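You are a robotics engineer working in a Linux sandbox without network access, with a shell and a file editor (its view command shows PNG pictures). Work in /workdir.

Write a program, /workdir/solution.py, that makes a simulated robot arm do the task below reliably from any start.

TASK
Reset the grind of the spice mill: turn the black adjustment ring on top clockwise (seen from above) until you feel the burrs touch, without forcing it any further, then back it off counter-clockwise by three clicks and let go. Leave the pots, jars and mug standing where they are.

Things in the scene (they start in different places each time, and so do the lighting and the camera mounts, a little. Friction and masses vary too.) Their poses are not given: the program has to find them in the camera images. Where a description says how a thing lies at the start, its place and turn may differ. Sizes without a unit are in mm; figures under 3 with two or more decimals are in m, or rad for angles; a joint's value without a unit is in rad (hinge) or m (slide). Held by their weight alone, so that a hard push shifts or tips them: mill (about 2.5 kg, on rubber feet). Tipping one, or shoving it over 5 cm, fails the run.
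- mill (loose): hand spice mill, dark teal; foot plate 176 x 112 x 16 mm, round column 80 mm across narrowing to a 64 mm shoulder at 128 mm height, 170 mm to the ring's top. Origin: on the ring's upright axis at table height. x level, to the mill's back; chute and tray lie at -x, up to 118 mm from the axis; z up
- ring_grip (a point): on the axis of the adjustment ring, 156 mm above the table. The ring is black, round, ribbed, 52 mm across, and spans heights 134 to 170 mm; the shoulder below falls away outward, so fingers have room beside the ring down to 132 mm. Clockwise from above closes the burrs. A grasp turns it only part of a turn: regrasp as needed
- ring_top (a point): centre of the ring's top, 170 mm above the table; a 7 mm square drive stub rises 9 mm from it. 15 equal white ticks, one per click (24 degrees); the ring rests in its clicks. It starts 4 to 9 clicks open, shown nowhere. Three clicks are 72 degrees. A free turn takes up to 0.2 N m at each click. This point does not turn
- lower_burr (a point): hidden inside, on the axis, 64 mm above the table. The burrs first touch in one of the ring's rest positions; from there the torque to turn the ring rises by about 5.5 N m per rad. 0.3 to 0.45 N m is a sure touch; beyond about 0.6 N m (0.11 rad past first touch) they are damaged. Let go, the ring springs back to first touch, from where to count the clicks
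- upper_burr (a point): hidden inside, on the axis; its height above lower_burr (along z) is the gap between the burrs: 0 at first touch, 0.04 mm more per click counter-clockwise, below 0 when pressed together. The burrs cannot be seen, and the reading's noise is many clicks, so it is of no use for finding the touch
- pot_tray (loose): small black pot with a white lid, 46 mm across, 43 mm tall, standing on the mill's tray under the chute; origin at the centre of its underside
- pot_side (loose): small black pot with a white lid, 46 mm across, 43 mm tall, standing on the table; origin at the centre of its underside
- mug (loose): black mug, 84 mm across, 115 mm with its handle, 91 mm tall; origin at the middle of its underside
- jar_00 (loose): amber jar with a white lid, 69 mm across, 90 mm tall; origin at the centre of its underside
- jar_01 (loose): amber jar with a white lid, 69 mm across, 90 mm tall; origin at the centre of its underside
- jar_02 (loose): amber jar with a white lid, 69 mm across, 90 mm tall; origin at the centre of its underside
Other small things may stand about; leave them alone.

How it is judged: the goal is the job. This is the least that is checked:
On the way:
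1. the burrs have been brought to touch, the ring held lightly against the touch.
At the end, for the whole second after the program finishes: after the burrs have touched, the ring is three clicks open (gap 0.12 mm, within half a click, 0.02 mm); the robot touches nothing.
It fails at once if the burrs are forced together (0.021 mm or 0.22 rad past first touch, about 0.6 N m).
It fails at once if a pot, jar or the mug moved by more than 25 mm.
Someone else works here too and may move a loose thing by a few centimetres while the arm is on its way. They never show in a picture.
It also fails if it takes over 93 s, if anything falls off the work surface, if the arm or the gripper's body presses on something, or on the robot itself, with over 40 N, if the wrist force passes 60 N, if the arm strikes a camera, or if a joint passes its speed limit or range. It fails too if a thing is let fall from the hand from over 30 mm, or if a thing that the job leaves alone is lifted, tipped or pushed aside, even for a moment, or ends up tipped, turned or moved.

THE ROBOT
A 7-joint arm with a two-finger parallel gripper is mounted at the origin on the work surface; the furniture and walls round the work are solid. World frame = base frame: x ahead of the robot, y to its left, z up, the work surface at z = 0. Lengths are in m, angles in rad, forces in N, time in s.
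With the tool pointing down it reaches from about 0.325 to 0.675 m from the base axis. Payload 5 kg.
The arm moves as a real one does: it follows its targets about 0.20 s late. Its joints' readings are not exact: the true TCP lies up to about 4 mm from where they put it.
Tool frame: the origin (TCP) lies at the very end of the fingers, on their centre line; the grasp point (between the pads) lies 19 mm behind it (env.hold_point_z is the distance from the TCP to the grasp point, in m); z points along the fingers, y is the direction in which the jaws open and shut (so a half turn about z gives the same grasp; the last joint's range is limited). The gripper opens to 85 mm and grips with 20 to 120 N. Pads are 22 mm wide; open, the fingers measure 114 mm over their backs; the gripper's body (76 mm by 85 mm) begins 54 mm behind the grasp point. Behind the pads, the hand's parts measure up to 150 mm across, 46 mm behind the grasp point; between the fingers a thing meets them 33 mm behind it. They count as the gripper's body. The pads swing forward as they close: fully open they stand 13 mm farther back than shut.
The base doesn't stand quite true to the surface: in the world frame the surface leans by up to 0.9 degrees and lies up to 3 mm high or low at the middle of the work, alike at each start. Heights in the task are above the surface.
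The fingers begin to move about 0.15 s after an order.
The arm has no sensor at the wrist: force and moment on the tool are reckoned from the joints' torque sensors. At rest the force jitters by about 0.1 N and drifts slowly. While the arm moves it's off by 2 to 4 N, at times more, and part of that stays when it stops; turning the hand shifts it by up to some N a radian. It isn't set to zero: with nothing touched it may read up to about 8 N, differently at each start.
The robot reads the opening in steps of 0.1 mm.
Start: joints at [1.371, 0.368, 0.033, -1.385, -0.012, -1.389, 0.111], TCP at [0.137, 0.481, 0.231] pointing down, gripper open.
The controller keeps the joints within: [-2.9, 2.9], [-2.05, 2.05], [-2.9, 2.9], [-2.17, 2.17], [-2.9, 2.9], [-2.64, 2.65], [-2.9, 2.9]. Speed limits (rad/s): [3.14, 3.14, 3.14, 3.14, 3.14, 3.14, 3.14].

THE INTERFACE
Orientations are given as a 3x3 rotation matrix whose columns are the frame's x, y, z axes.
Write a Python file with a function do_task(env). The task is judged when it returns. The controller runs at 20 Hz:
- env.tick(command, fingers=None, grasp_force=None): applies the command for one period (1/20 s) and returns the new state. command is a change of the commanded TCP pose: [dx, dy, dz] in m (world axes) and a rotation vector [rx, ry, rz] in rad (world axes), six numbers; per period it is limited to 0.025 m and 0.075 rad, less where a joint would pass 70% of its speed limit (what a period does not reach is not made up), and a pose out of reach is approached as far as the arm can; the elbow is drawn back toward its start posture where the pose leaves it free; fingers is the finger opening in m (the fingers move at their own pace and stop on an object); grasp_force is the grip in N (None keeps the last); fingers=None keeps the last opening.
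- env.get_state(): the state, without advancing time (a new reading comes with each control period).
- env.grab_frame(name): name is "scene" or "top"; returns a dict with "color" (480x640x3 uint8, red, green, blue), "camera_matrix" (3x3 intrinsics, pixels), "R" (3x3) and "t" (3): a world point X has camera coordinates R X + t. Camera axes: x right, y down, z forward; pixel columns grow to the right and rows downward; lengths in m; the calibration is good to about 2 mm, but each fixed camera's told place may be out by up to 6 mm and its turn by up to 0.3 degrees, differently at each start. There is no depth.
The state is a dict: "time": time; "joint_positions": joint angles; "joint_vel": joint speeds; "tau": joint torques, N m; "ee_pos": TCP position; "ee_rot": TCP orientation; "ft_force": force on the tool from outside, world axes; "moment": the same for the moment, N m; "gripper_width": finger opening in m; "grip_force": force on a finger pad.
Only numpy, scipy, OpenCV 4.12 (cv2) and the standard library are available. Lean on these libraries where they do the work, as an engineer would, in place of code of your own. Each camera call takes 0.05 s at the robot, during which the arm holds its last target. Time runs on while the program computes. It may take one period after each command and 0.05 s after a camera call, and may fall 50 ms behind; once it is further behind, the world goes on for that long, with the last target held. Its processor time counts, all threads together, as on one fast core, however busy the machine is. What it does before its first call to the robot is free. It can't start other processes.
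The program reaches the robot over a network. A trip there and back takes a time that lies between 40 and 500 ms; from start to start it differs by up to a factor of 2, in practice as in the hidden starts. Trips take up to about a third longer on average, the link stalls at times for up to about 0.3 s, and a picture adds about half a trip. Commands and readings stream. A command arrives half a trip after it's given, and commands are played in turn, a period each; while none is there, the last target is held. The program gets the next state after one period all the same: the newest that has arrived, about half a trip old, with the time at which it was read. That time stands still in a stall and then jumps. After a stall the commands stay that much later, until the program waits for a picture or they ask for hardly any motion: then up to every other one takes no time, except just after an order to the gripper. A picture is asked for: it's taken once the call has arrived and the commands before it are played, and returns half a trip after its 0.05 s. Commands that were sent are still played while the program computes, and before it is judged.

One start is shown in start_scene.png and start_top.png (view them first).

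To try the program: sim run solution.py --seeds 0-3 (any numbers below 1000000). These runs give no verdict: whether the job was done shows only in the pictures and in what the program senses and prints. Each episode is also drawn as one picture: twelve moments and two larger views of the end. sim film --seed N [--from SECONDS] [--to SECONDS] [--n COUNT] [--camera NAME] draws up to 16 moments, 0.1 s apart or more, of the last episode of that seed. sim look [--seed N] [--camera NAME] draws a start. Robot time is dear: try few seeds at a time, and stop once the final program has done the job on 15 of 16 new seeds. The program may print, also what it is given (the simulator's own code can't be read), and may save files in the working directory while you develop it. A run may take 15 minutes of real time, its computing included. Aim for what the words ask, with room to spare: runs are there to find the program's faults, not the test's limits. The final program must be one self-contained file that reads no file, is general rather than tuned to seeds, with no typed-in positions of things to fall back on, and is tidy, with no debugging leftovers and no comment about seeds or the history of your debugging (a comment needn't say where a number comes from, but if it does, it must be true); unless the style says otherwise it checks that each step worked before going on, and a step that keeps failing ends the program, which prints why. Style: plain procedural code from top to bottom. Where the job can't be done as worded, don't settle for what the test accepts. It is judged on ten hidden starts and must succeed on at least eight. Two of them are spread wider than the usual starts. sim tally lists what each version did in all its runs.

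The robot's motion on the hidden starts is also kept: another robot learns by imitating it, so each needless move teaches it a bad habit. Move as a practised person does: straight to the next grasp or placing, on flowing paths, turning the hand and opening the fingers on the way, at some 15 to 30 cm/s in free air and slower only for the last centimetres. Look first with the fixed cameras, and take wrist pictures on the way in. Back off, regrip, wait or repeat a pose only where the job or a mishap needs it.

View /workdir/start_scene.png

View /workdir/start_top.png

```bash
cd /workdir; ls -la; sim --help; sim run --help; sim look --help; sim film --help; nproc; python3 -c "import matplotlib; print(matplotlib.__version__)"
```

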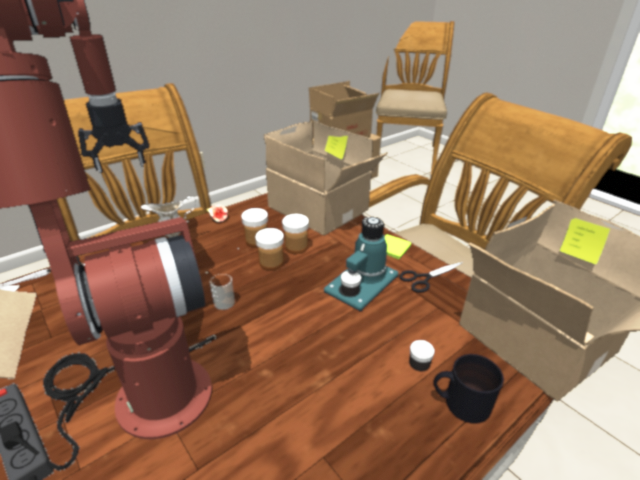

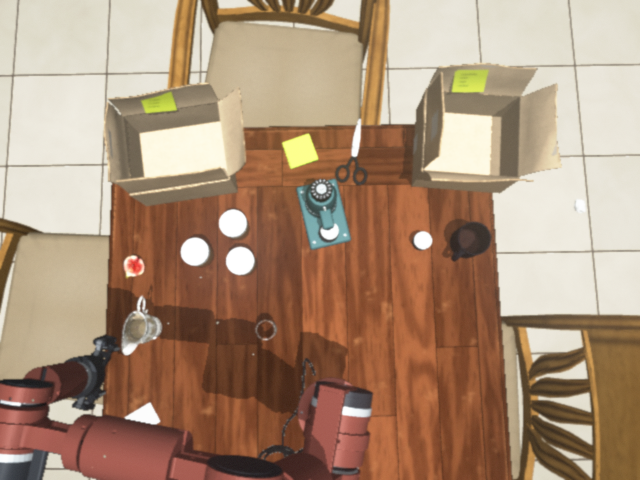

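```text
total 776
drwxr-xr-x  3 agent agent   4096 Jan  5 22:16 .
drwxr-xr-x 23 root  root    4096 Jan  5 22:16 ..
drwxr-xr-x  2 agent agent   4096 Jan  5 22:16 pics
-rw-r--r--  1 agent agent 385091 Jan  1  1970 start_scene.png
-rw-r--r--  1 agent agent 390847 Jan  1  1970 start_top.png
usage: sim [-h] {run,look,film,tally} ...

positional arguments:
  {run,look,film,tally}

options:
  -h, --help            show this help message and exit
usage: sim run [-h] [--seeds SEEDS] [--film] program

positional arguments:
  program

options:
  -h, --help     show this help message and exit
  --seeds SEEDS
  --film
usage: sim look [-h] [--seed SEED] [--camera CAMERA]

options:
  -h, --help       show this help message and exit
  --seed SEED
  --camera CAMERA
usage: sim film [-h] [--seed SEED] [--from START] [--to STOP] [--n N]
                [--camera CAMERA]

options:
  -h, --help       show this help message and exit
  --seed SEED
  --from START
  --to STOP
  --n N
  --camera CAMERA
4
Traceback (most recent call last):
  File "<string>", line 1, in <module>
    import matplotlib; print(matplotlib.__version__)
    ^^^^^^^^^^^^^^^^^
ModuleNotFoundError: No module named 'matplotlib'
```

```bash
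cd /workdir; for s in 0 1 2 3 4 5; do sim look --seed $s; done; ls -la pics; sim tally
```

```text
picture: /workdir/pics/look_1.png
picture: /workdir/pics/look_2.png
picture: /workdir/pics/look_3.png
picture: /workdir/pics/look_4.png
picture: /workdir/pics/look_5.png
picture: /workdir/pics/look_6.png
total 2300
drwxr-xr-x 2 agent agent   4096 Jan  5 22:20 .
drwxr-xr-x 3 agent agent   4096 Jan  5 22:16 ..
-rw-r--r-- 1 agent agent 375376 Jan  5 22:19 look_1.png
-rw-r--r-- 1 agent agent 389796 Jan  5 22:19 look_2.png
-rw-r--r-- 1 agent agent 390476 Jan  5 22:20 look_3.png
-rw-r--r-- 1 agent agent 388289 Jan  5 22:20 look_4.png
-rw-r--r-- 1 agent agent 392854 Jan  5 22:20 look_5.png
-rw-r--r-- 1 agent agent 399663 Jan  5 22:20 look_6.png
no runs yet
```

```bash
cd /workdir; for s in 0 1 2 3 4 5; do sim look --seed $s --camera top; done; python3 -c "
import cv2,numpy as np
for n,o in (('a',1),('b',7)):
    im=[cv2.imread(f'pics/look_{i+o}.png') for i in range(6)]
    print(im[0].shape)
    cv2.imwrite(f'/tmp/{n}.png',np.vstack([np.hstack(im[:3]),np.hstack(im[3:])]))
"
```

View /tmp/a.png

View /tmp/b.png

```text
picture: /workdir/pics/look_7.png
picture: /workdir/pics/look_8.png
picture: /workdir/pics/look_9.png
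picture: /workdir/pics/look_10.png
picture: /workdir/pics/look_11.png
picture: /workdir/pics/look_12.png
(480, 640, 3)
(480, 640, 3)
```

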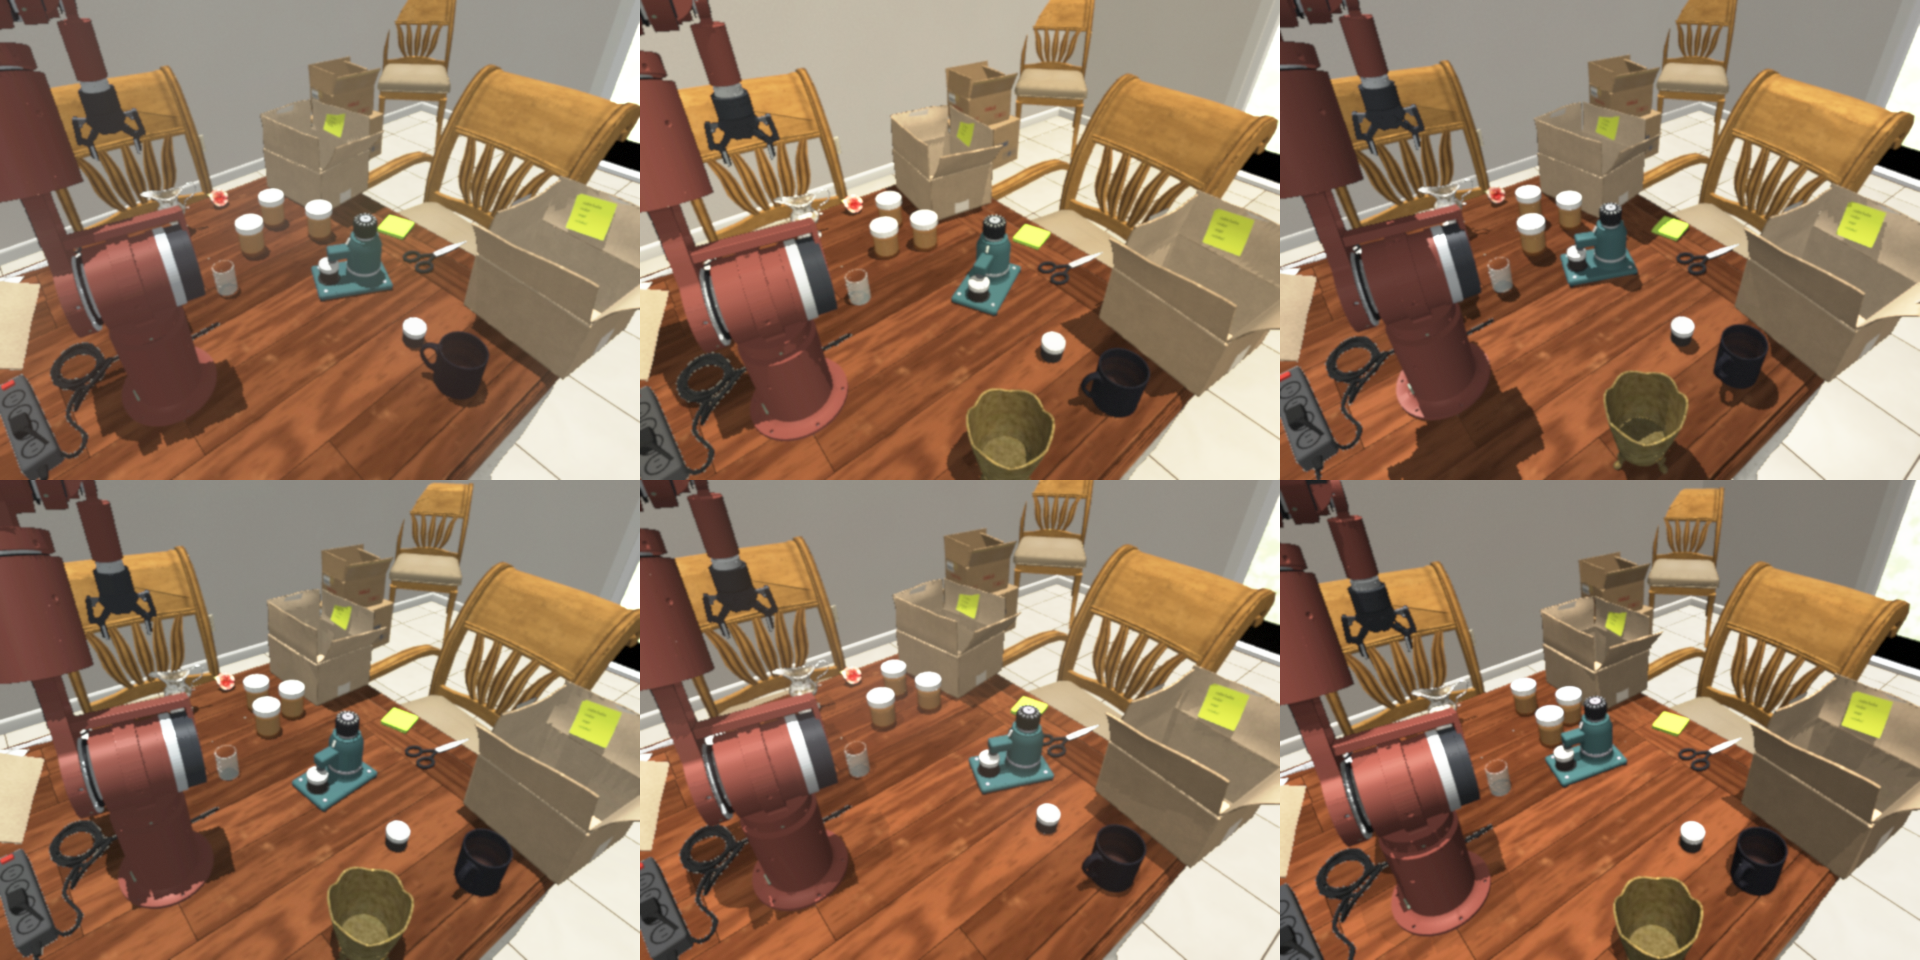

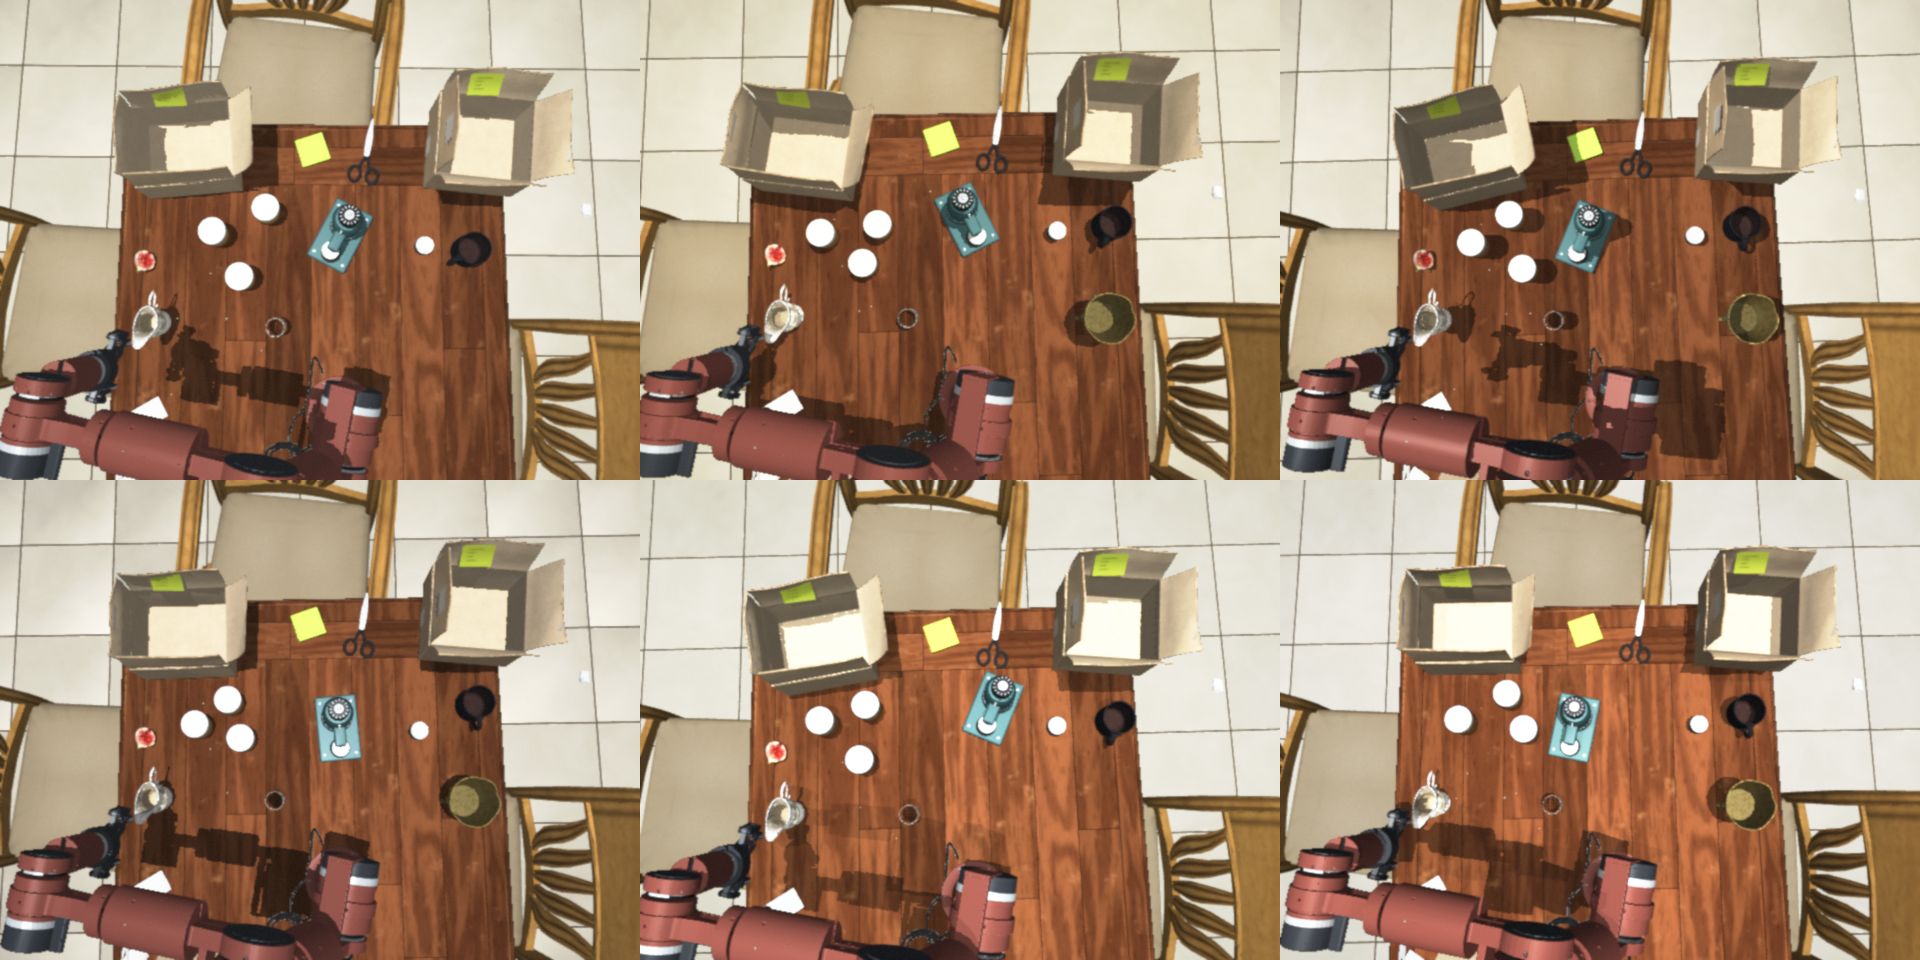

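```bash
cd /workdir; mkdir -p dev; cat > dev/probe.py <<'E'
import numpy as np, pickle, time
def do_task(env):
    s=env.get_state(); print(s, env.hold_point_z)
    f={}
    for n in ('top','scene'):
        f[n]=env.grab_frame(n); print(env.get_state()['time'])
    L=[env.tick(np.zeros(6)) for _ in range(20)]
    print([round(x['time'],3) for x in L])
    for k in ('moment','ft_force','tau','ee_pos','joint_positions'):
        a=np.array([x[k] for x in L]); print(k,a.mean(0).round(4),a.std(0).round(5))
    print({n:(-f[n]['R'].T@f[n]['t'],f[n]['camera_matrix']) for n in f})
    pickle.dump((f,L),open('/workdir/dev/probe_%d.pkl'%(abs(f['top']['t'][0])*1e6),'wb'))
E
time sim run dev/probe.py --seeds 0-2; ls dev
```

```text
seed 0: ran (2.78 s)
  peaks (forces smoothed over 0.04 s; joint_speed as a share of its limit): {'wrist_N': 0.03, 'joint_speed': 0.0}
  printed:
    {'time': 0.0, 'joint_positions': array([ 1.37119579,  0.36780939,  0.03281736, -1.38548896, -0.0119331 ,
           -1.38891322,  0.11140626]), 'joint_vel': array([-7.34898140e-04, -4.10948471e-04, -6.35387208e-04,  4.23295536e-05,
            3.50307668e-04,  1.04035187e-03,  1.04079867e-04]), 'tau': array([  0.66725159, -39.18090716,  -1.11368146,  18.73314957,
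            -0.63835459,  -0.44110474,  -0.0866663 ]), 'ee_pos': array([0.13706238, 0.48072641, 0.23111861]), 'ee_rot': array([[ 2.74220920e-01,  9.61666714e-01, -1.32796056e-04],
           [ 9.61666627e-01, -2.74220952e-01, -4.09044385e-04],
           [-4.29779831e-04, -1.55370075e-05, -9.99999908e-01]]), 'ft_force': array([ 1.38383533,  1.32976557, -2.1425177 ]), 'moment': array([ 0.16691219, -0.32531011, -0.09551053]), 'grip_force': 0.0, 'gripper_width': 0.08536} 0.0187
    0.1583
    0.3667
    [0.417, 0.467, 0.517, 0.567, 0.617, 0.667, 0.717, 0.767, 0.817, 0.867, 0.917, 0.967, 1.017, 1.067, 1.117, 1.167, 1.217, 1.267, 1.317, 1.367]
    moment [ 0.1631 -0.3228 -0.0873] [0.00866 0.00782 0.00709]
    ft_force [ 1.3769  1.2891 -2.1645] [0.04206 0.0489  0.03712]
    tau [  0.6738 -41.118   -1.1096  20.1504  -0.6365  -0.4219  -0.0887] [0.01291 0.07956 0.01093 0.05785 0.01084 0.00484 0.00383]
    ee_pos [0.1371 0.4807 0.2311] [0. 0. 0.]
    joint_positions [ 1.3712  0.3678  0.0328 -1.3855 -0.0119 -1.3889  0.1114] [0. 0. 0. 0. 0. 0. 0.]
    {'top': (array([0.24892341, 0.08288089, 1.42443635]), array([[532.95274651,   0.        , 315.2826844 ],
           [  0.        , 532.95274651, 237.40393772],
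           [  0.        ,   0.        ,   1.        ]])), 'scene': (array([-0.07784734, -0.56668005,  0.70859547]), array([[430.50009857,   0.        , 325.30212558],
           [  0.        , 430.50009857, 240.57893828],
           [  0.        ,   0.        ,   1.        ]]))}
seed 1: ran (2.69 s)
  peaks (forces smoothed over 0.04 s; joint_speed as a share of its limit): {'wrist_N': 0.03, 'joint_speed': 0.0}
  printed:
    {'time': 0.0, 'joint_positions': array([ 1.37119976,  0.36781303,  0.03281183, -1.38549291, -0.01193198,
           -1.38890273,  0.11139842]), 'joint_vel': array([-0.00062167, -0.0001234 ,  0.00084184,  0.00071216,  0.0004475 ,
            0.00045263,  0.00032591]), 'tau': array([  0.40426337, -38.21280108,  -1.0977163 ,  19.43415379,
            -1.05281594,   0.55726319,  -0.08374288]), 'ee_pos': array([0.13706286, 0.48072781, 0.23111559]), 'ee_rot': array([[ 2.74214686e-01,  9.61668492e-01, -1.31577119e-04],
           [ 9.61668406e-01, -2.74214717e-01, -4.06366008e-04],
           [-4.26869769e-04, -1.51020315e-05, -9.99999909e-01]]), 'ft_force': array([-0.16941219, -2.21595185, -0.57806183]), 'moment': array([-0.09186954,  0.01982393, -0.08486637]), 'grip_force': 0.0, 'gripper_width': 0.08536} 0.0187
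    0.1333
    0.3083
    [0.358, 0.408, 0.458, 0.508, 0.558, 0.608, 0.658, 0.708, 0.758, 0.808, 0.858, 0.908, 0.958, 1.008, 1.058, 1.108, 1.158, 1.208, 1.258, 1.308]
    moment [-0.0957  0.0313 -0.0818] [0.00582 0.00555 0.00831]
    ft_force [-0.1952 -2.1533 -0.5879] [0.05006 0.04035 0.05095]
    tau [  0.3841 -40.1137  -1.1241  20.7793  -1.0633   0.5473  -0.0842] [0.01148 0.14413 0.01016 0.10104 0.00444 0.00474 0.00405]
    ee_pos [0.1371 0.4807 0.2311] [0. 0. 0.]
    joint_positions [ 1.3712  0.3678  0.0328 -1.3855 -0.0119 -1.3889  0.1114] [0. 0. 0. 0. 0. 0. 0.]
    {'top': (array([0.24871163, 0.07212764, 1.42010443]), array([[532.95274651,   0.        , 315.2826844 ],
           [  0.        , 532.95274651, 237.40393772],
           [  0.        ,   0.        ,   1.        ]])), 'scene': (array([-0.0616832 , -0.54825881,  0.71104698]), array([[430.50009857,   0.        , 325.30212558],
           [  0.        , 430.50009857, 240.57893828],
           [  0.        ,   0.        ,   1.        ]]))}
seed 2: ran (2.78 s)
  peaks (forces smoothed over 0.04 s; joint_speed as a share of its limit): {'wrist_N': 0.03, 'joint_speed': 0.0}
  printed:
    {'time': 0.0, 'joint_positions': array([ 1.37120509,  0.36781316,  0.03281438, -1.38548933, -0.01193629,
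           -1.38889955,  0.11140106]), 'joint_vel': array([ 5.22043686e-04,  1.85527860e-04,  4.69867863e-04, -5.22143862e-04,
            3.51917760e-04,  5.75579715e-05,  8.65646838e-05]), 'tau': array([ 5.45770631e-02, -3.91264605e+01, -1.67154087e+00,  1.93016686e+01,
           -1.29148618e+00,  3.48980775e-02, -8.60690962e-03]), 'ee_pos': array([0.13706108, 0.48073141, 0.2311169 ]), 'ee_rot': array([[ 2.74209098e-01,  9.61670086e-01, -1.27187381e-04],
           [ 9.61670003e-01, -2.74209127e-01, -4.00361563e-04],
           [-4.19891680e-04, -1.25295055e-05, -9.99999912e-01]]), 'ft_force': array([-0.11535616, -0.06478753, -2.09100488]), 'moment': array([ 0.06357118,  0.15003635, -0.01118908]), 'grip_force': 0.0, 'gripper_width': 0.08536} 0.0187
    0.1583
    0.375
    [0.425, 0.475, 0.525, 0.575, 0.625, 0.675, 0.725, 0.775, 0.825, 0.875, 0.925, 0.975, 1.017, 1.075, 1.125, 1.175, 1.225, 1.275, 1.325, 1.375]
    moment [ 0.063   0.1429 -0.0066] [0.00577 0.00896 0.00661]
    ft_force [-0.0811 -0.0676 -2.0686] [0.05103 0.03427 0.05405]
    tau [ 7.78000e-02 -4.10385e+01 -1.65040e+00  2.06841e+01 -1.28460e+00
      3.65000e-02 -9.70000e-03] [0.00442 0.06618 0.00571 0.04638 0.00649 0.00461 0.00293]
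    ee_pos [0.1371 0.4807 0.2311] [0. 0. 0.]
    joint_positions [ 1.3712  0.3678  0.0328 -1.3855 -0.0119 -1.3889  0.1114] [0. 0. 0. 0. 0. 0. 0.]
    {'top': (array([0.23490495, 0.06501393, 1.44904   ]), array([[532.95274651,   0.        , 315.2826844 ],
           [  0.        , 532.95274651, 237.40393772],
           [  0.        ,   0.        ,   1.        ]])), 'scene': (array([-0.08253565, -0.56685794,  0.71717831]), array([[430.50009857,   0.        , 325.30212558],
           [  0.        , 430.50009857, 240.57893828],
           [  0.        ,   0.        ,   1.        ]]))}
seed 0 drawn, picture: /workdir/pics/film_3_0.png
seed 1 drawn, picture: /workdir/pics/film_3_1.png
seed 2 drawn, picture: /workdir/pics/film_3_2.png
3 run
probe.py
probe_50476.pkl
probe_59070.pkl
probe_61198.pkl

real	0m24.842s
user	0m0.037s
sys	0m0.011s
```

```bash
cd /workdir; cat > dev/crop.py <<'E'
import cv2,numpy as np,pickle,glob
rows=[[],[]]
for p in sorted(glob.glob('dev/probe_*.pkl')):
    f,L=pickle.load(open(p,'rb'))
    for r,n in enumerate(('top','scene')):
        im=f[n]['color']; h=cv2.cvtColor(im,cv2.COLOR_RGB2HSV)
        m=cv2.inRange(h,(80,60,30),(105,255,255))
        k,lab,st,c=cv2.connectedComponentsWithStats(m); i=1+st[1:,4].argmax(); print(sorted(st[1:,4])[-3:],np.percentile(h[lab==i],[5,50,95],axis=0).tolist())
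        x,y=c[i].astype(int); y-=15 if r==0 else 30
        rows[r].append(cv2.resize(im[y-40:y+40,x-40:x+40,::-1],None,fx=8,fy=8,interpolation=cv2.INTER_CUBIC))
cv2.imwrite('/tmp/a.png',np.vstack([np.hstack(r) for r in rows]))
E
python3 dev/crop.py
```

View /tmp/a.png

```text
[np.int32(1), np.int32(1), np.int32(1763)] [[88.0, 65.10000000000001, 59.0], [89.0, 77.0, 131.0], [91.0, 86.0, 162.0]]
[np.int32(2085)] [[85.0, 67.0, 76.0], [87.0, 83.0, 113.0], [87.0, 86.0, 142.0]]
[np.int32(1), np.int32(1), np.int32(1758)] [[90.0, 66.0, 68.0], [92.0, 76.0, 150.0], [93.0, 88.0, 176.0]]
[np.int32(101), np.int32(269), np.int32(531)] [[88.0, 62.0, 99.0], [89.0, 74.0, 135.0], [90.0, 78.0, 145.0]]
[np.int32(1715)] [[90.0, 66.0, 53.0], [91.0, 78.0, 117.0], [93.0, 88.0, 167.0]]
[np.int32(2300)] [[89.0, 68.0, 67.0], [90.0, 82.0, 75.0], [91.0, 86.0, 147.0]]
```

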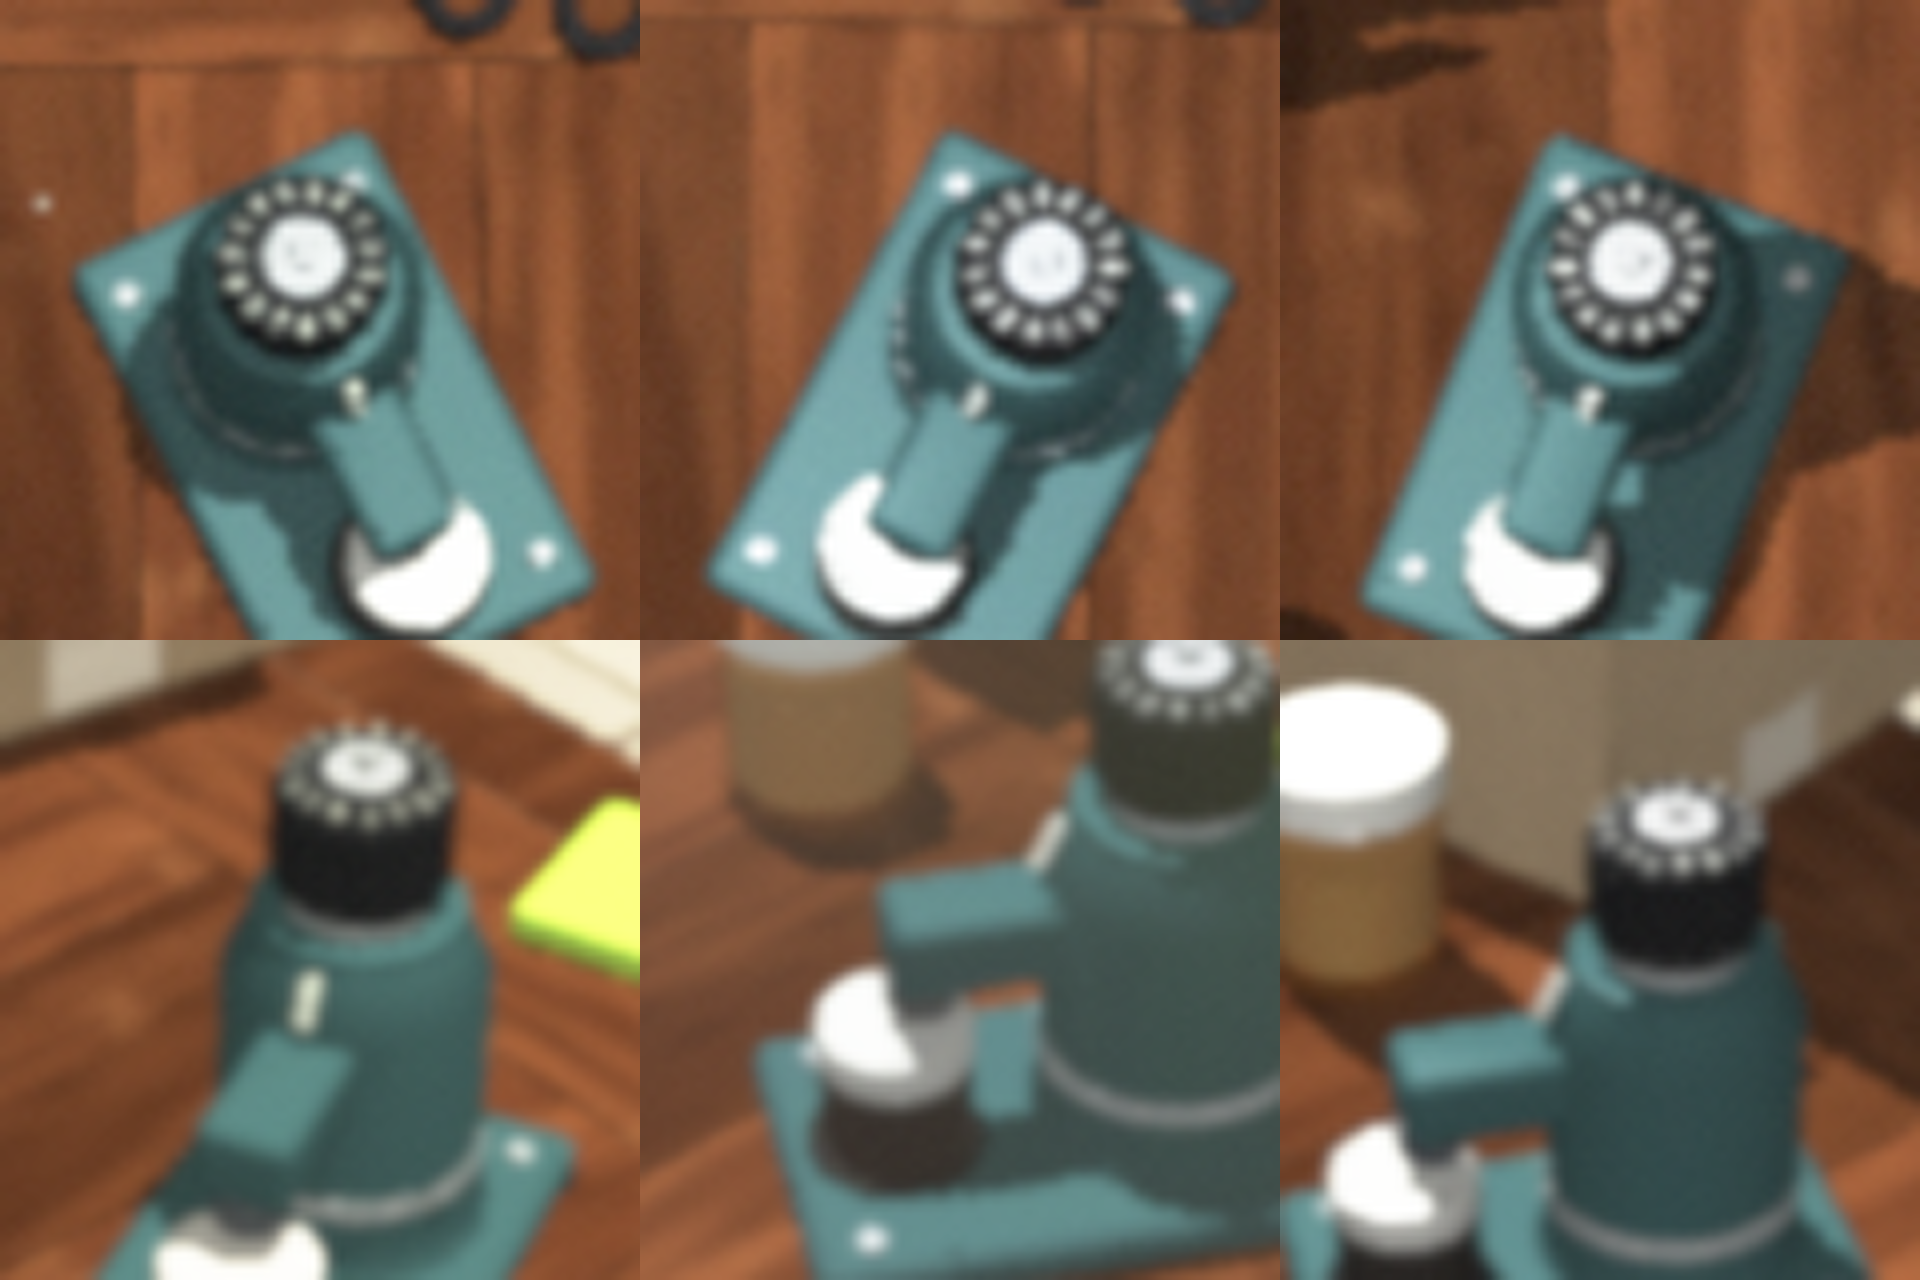

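```bash
cd /workdir; cat > dev/vis.py <<'E'
import cv2
import numpy as np
RING_TOP=0.170
def camera_centre(frame):
    return -frame["R"].T @ frame["t"]

def plan_view(frame, centre, height, half, step):
    """The picture resampled on a level plane: columns run along x, rows along y."""
    plane = np.array([[step, 0, centre[0] - half], [0, step, centre[1] - half], [0, 0, height]])
    to_camera = frame["R"] @ plane
    to_camera[:, 2] += frame["t"]
    size = int(round(2 * half / step)) + 1
    return cv2.warpPerspective(frame["color"], frame["camera_matrix"] @ to_camera, (size, size),
                               flags=cv2.INTER_LINEAR | cv2.WARP_INVERSE_MAP)

def find_ring(frame):
    hsv = cv2.cvtColor(frame["color"], cv2.COLOR_RGB2HSV)
    teal = cv2.inRange(hsv, (78, 40, 25), (102, 255, 255))
    teal = cv2.morphologyEx(teal, cv2.MORPH_OPEN, np.ones((3, 3), np.uint8))
    count, _, stats, centroids = cv2.connectedComponentsWithStats(cv2.dilate(teal, np.ones((5, 5), np.uint8)))
    mill = 1 + np.argmax(stats[1:, cv2.CC_STAT_AREA])
    ray = frame["R"].T @ np.linalg.solve(frame["camera_matrix"], [*centroids[mill], 1])
    eye = camera_centre(frame)
    near = (eye + ray * (0.05 - eye[2]) / ray[2])[:2]
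    half, step = 0.12, 0.001
    view = plan_view(frame, near, RING_TOP, half, step).min(axis=2).astype(np.float32)
    radius = np.hypot(*np.mgrid[-26:27, -26:27])
    pattern = np.interp(radius, [11, 15, 17, 21, 25], [1, 0.1, 0.1, 0.35, 0.1]).astype(np.float32)
    score = cv2.matchTemplate(view, pattern, cv2.TM_CCOEFF_NORMED, mask=(radius <= 25).astype(np.float32))
    score = np.nan_to_num(score, nan=0, posinf=0, neginf=0)
    _, best, _, at = cv2.minMaxLoc(score)
    s2=score.copy(); cv2.circle(s2,at,15,0,-1)
    return near - half + (np.array(at) + 26) * step, best, s2.max(), near
if __name__=='__main__':
    import pickle,glob,time
    for p in sorted(glob.glob('dev/probe_*.pkl')):
        f,L=pickle.load(open(p,'rb'))
        for n in f:
            t=time.process_time(); print(n,find_ring(f[n]),time.process_time()-t)
E
python3 dev/vis.py
```

```text
top (array([0.49012447, 0.0268268 ]), 0.934072732925415, np.float32(0.7376146), array([0.45212447, 0.0138268 ])) 0.03830815900000001
scene (array([0.50077319, 0.02440142]), 0.913299024105072, np.float32(0.73879254), array([ 0.45977319, -0.01059858])) 0.026768221000000036
top (array([ 0.48357517, -0.0171845 ]), 0.9249668121337891, np.float32(0.67477155), array([ 0.44557517, -0.0011845 ])) 0.032931670999999996
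scene (array([ 0.48773668, -0.01067064]), 0.9117242097854614, np.float32(0.59900683), array([ 0.44473668, -0.02067064])) 0.026385116999999958
top (array([0.46731561, 0.06568392]), 0.922519326210022, np.float32(0.71758795), array([0.42831561, 0.07668392])) 0.02765289000000004
scene (array([0.46249258, 0.07428533]), 0.9193484783172607, np.float32(0.6590364), array([0.42449258, 0.06328533])) 0.02631915000000007
```

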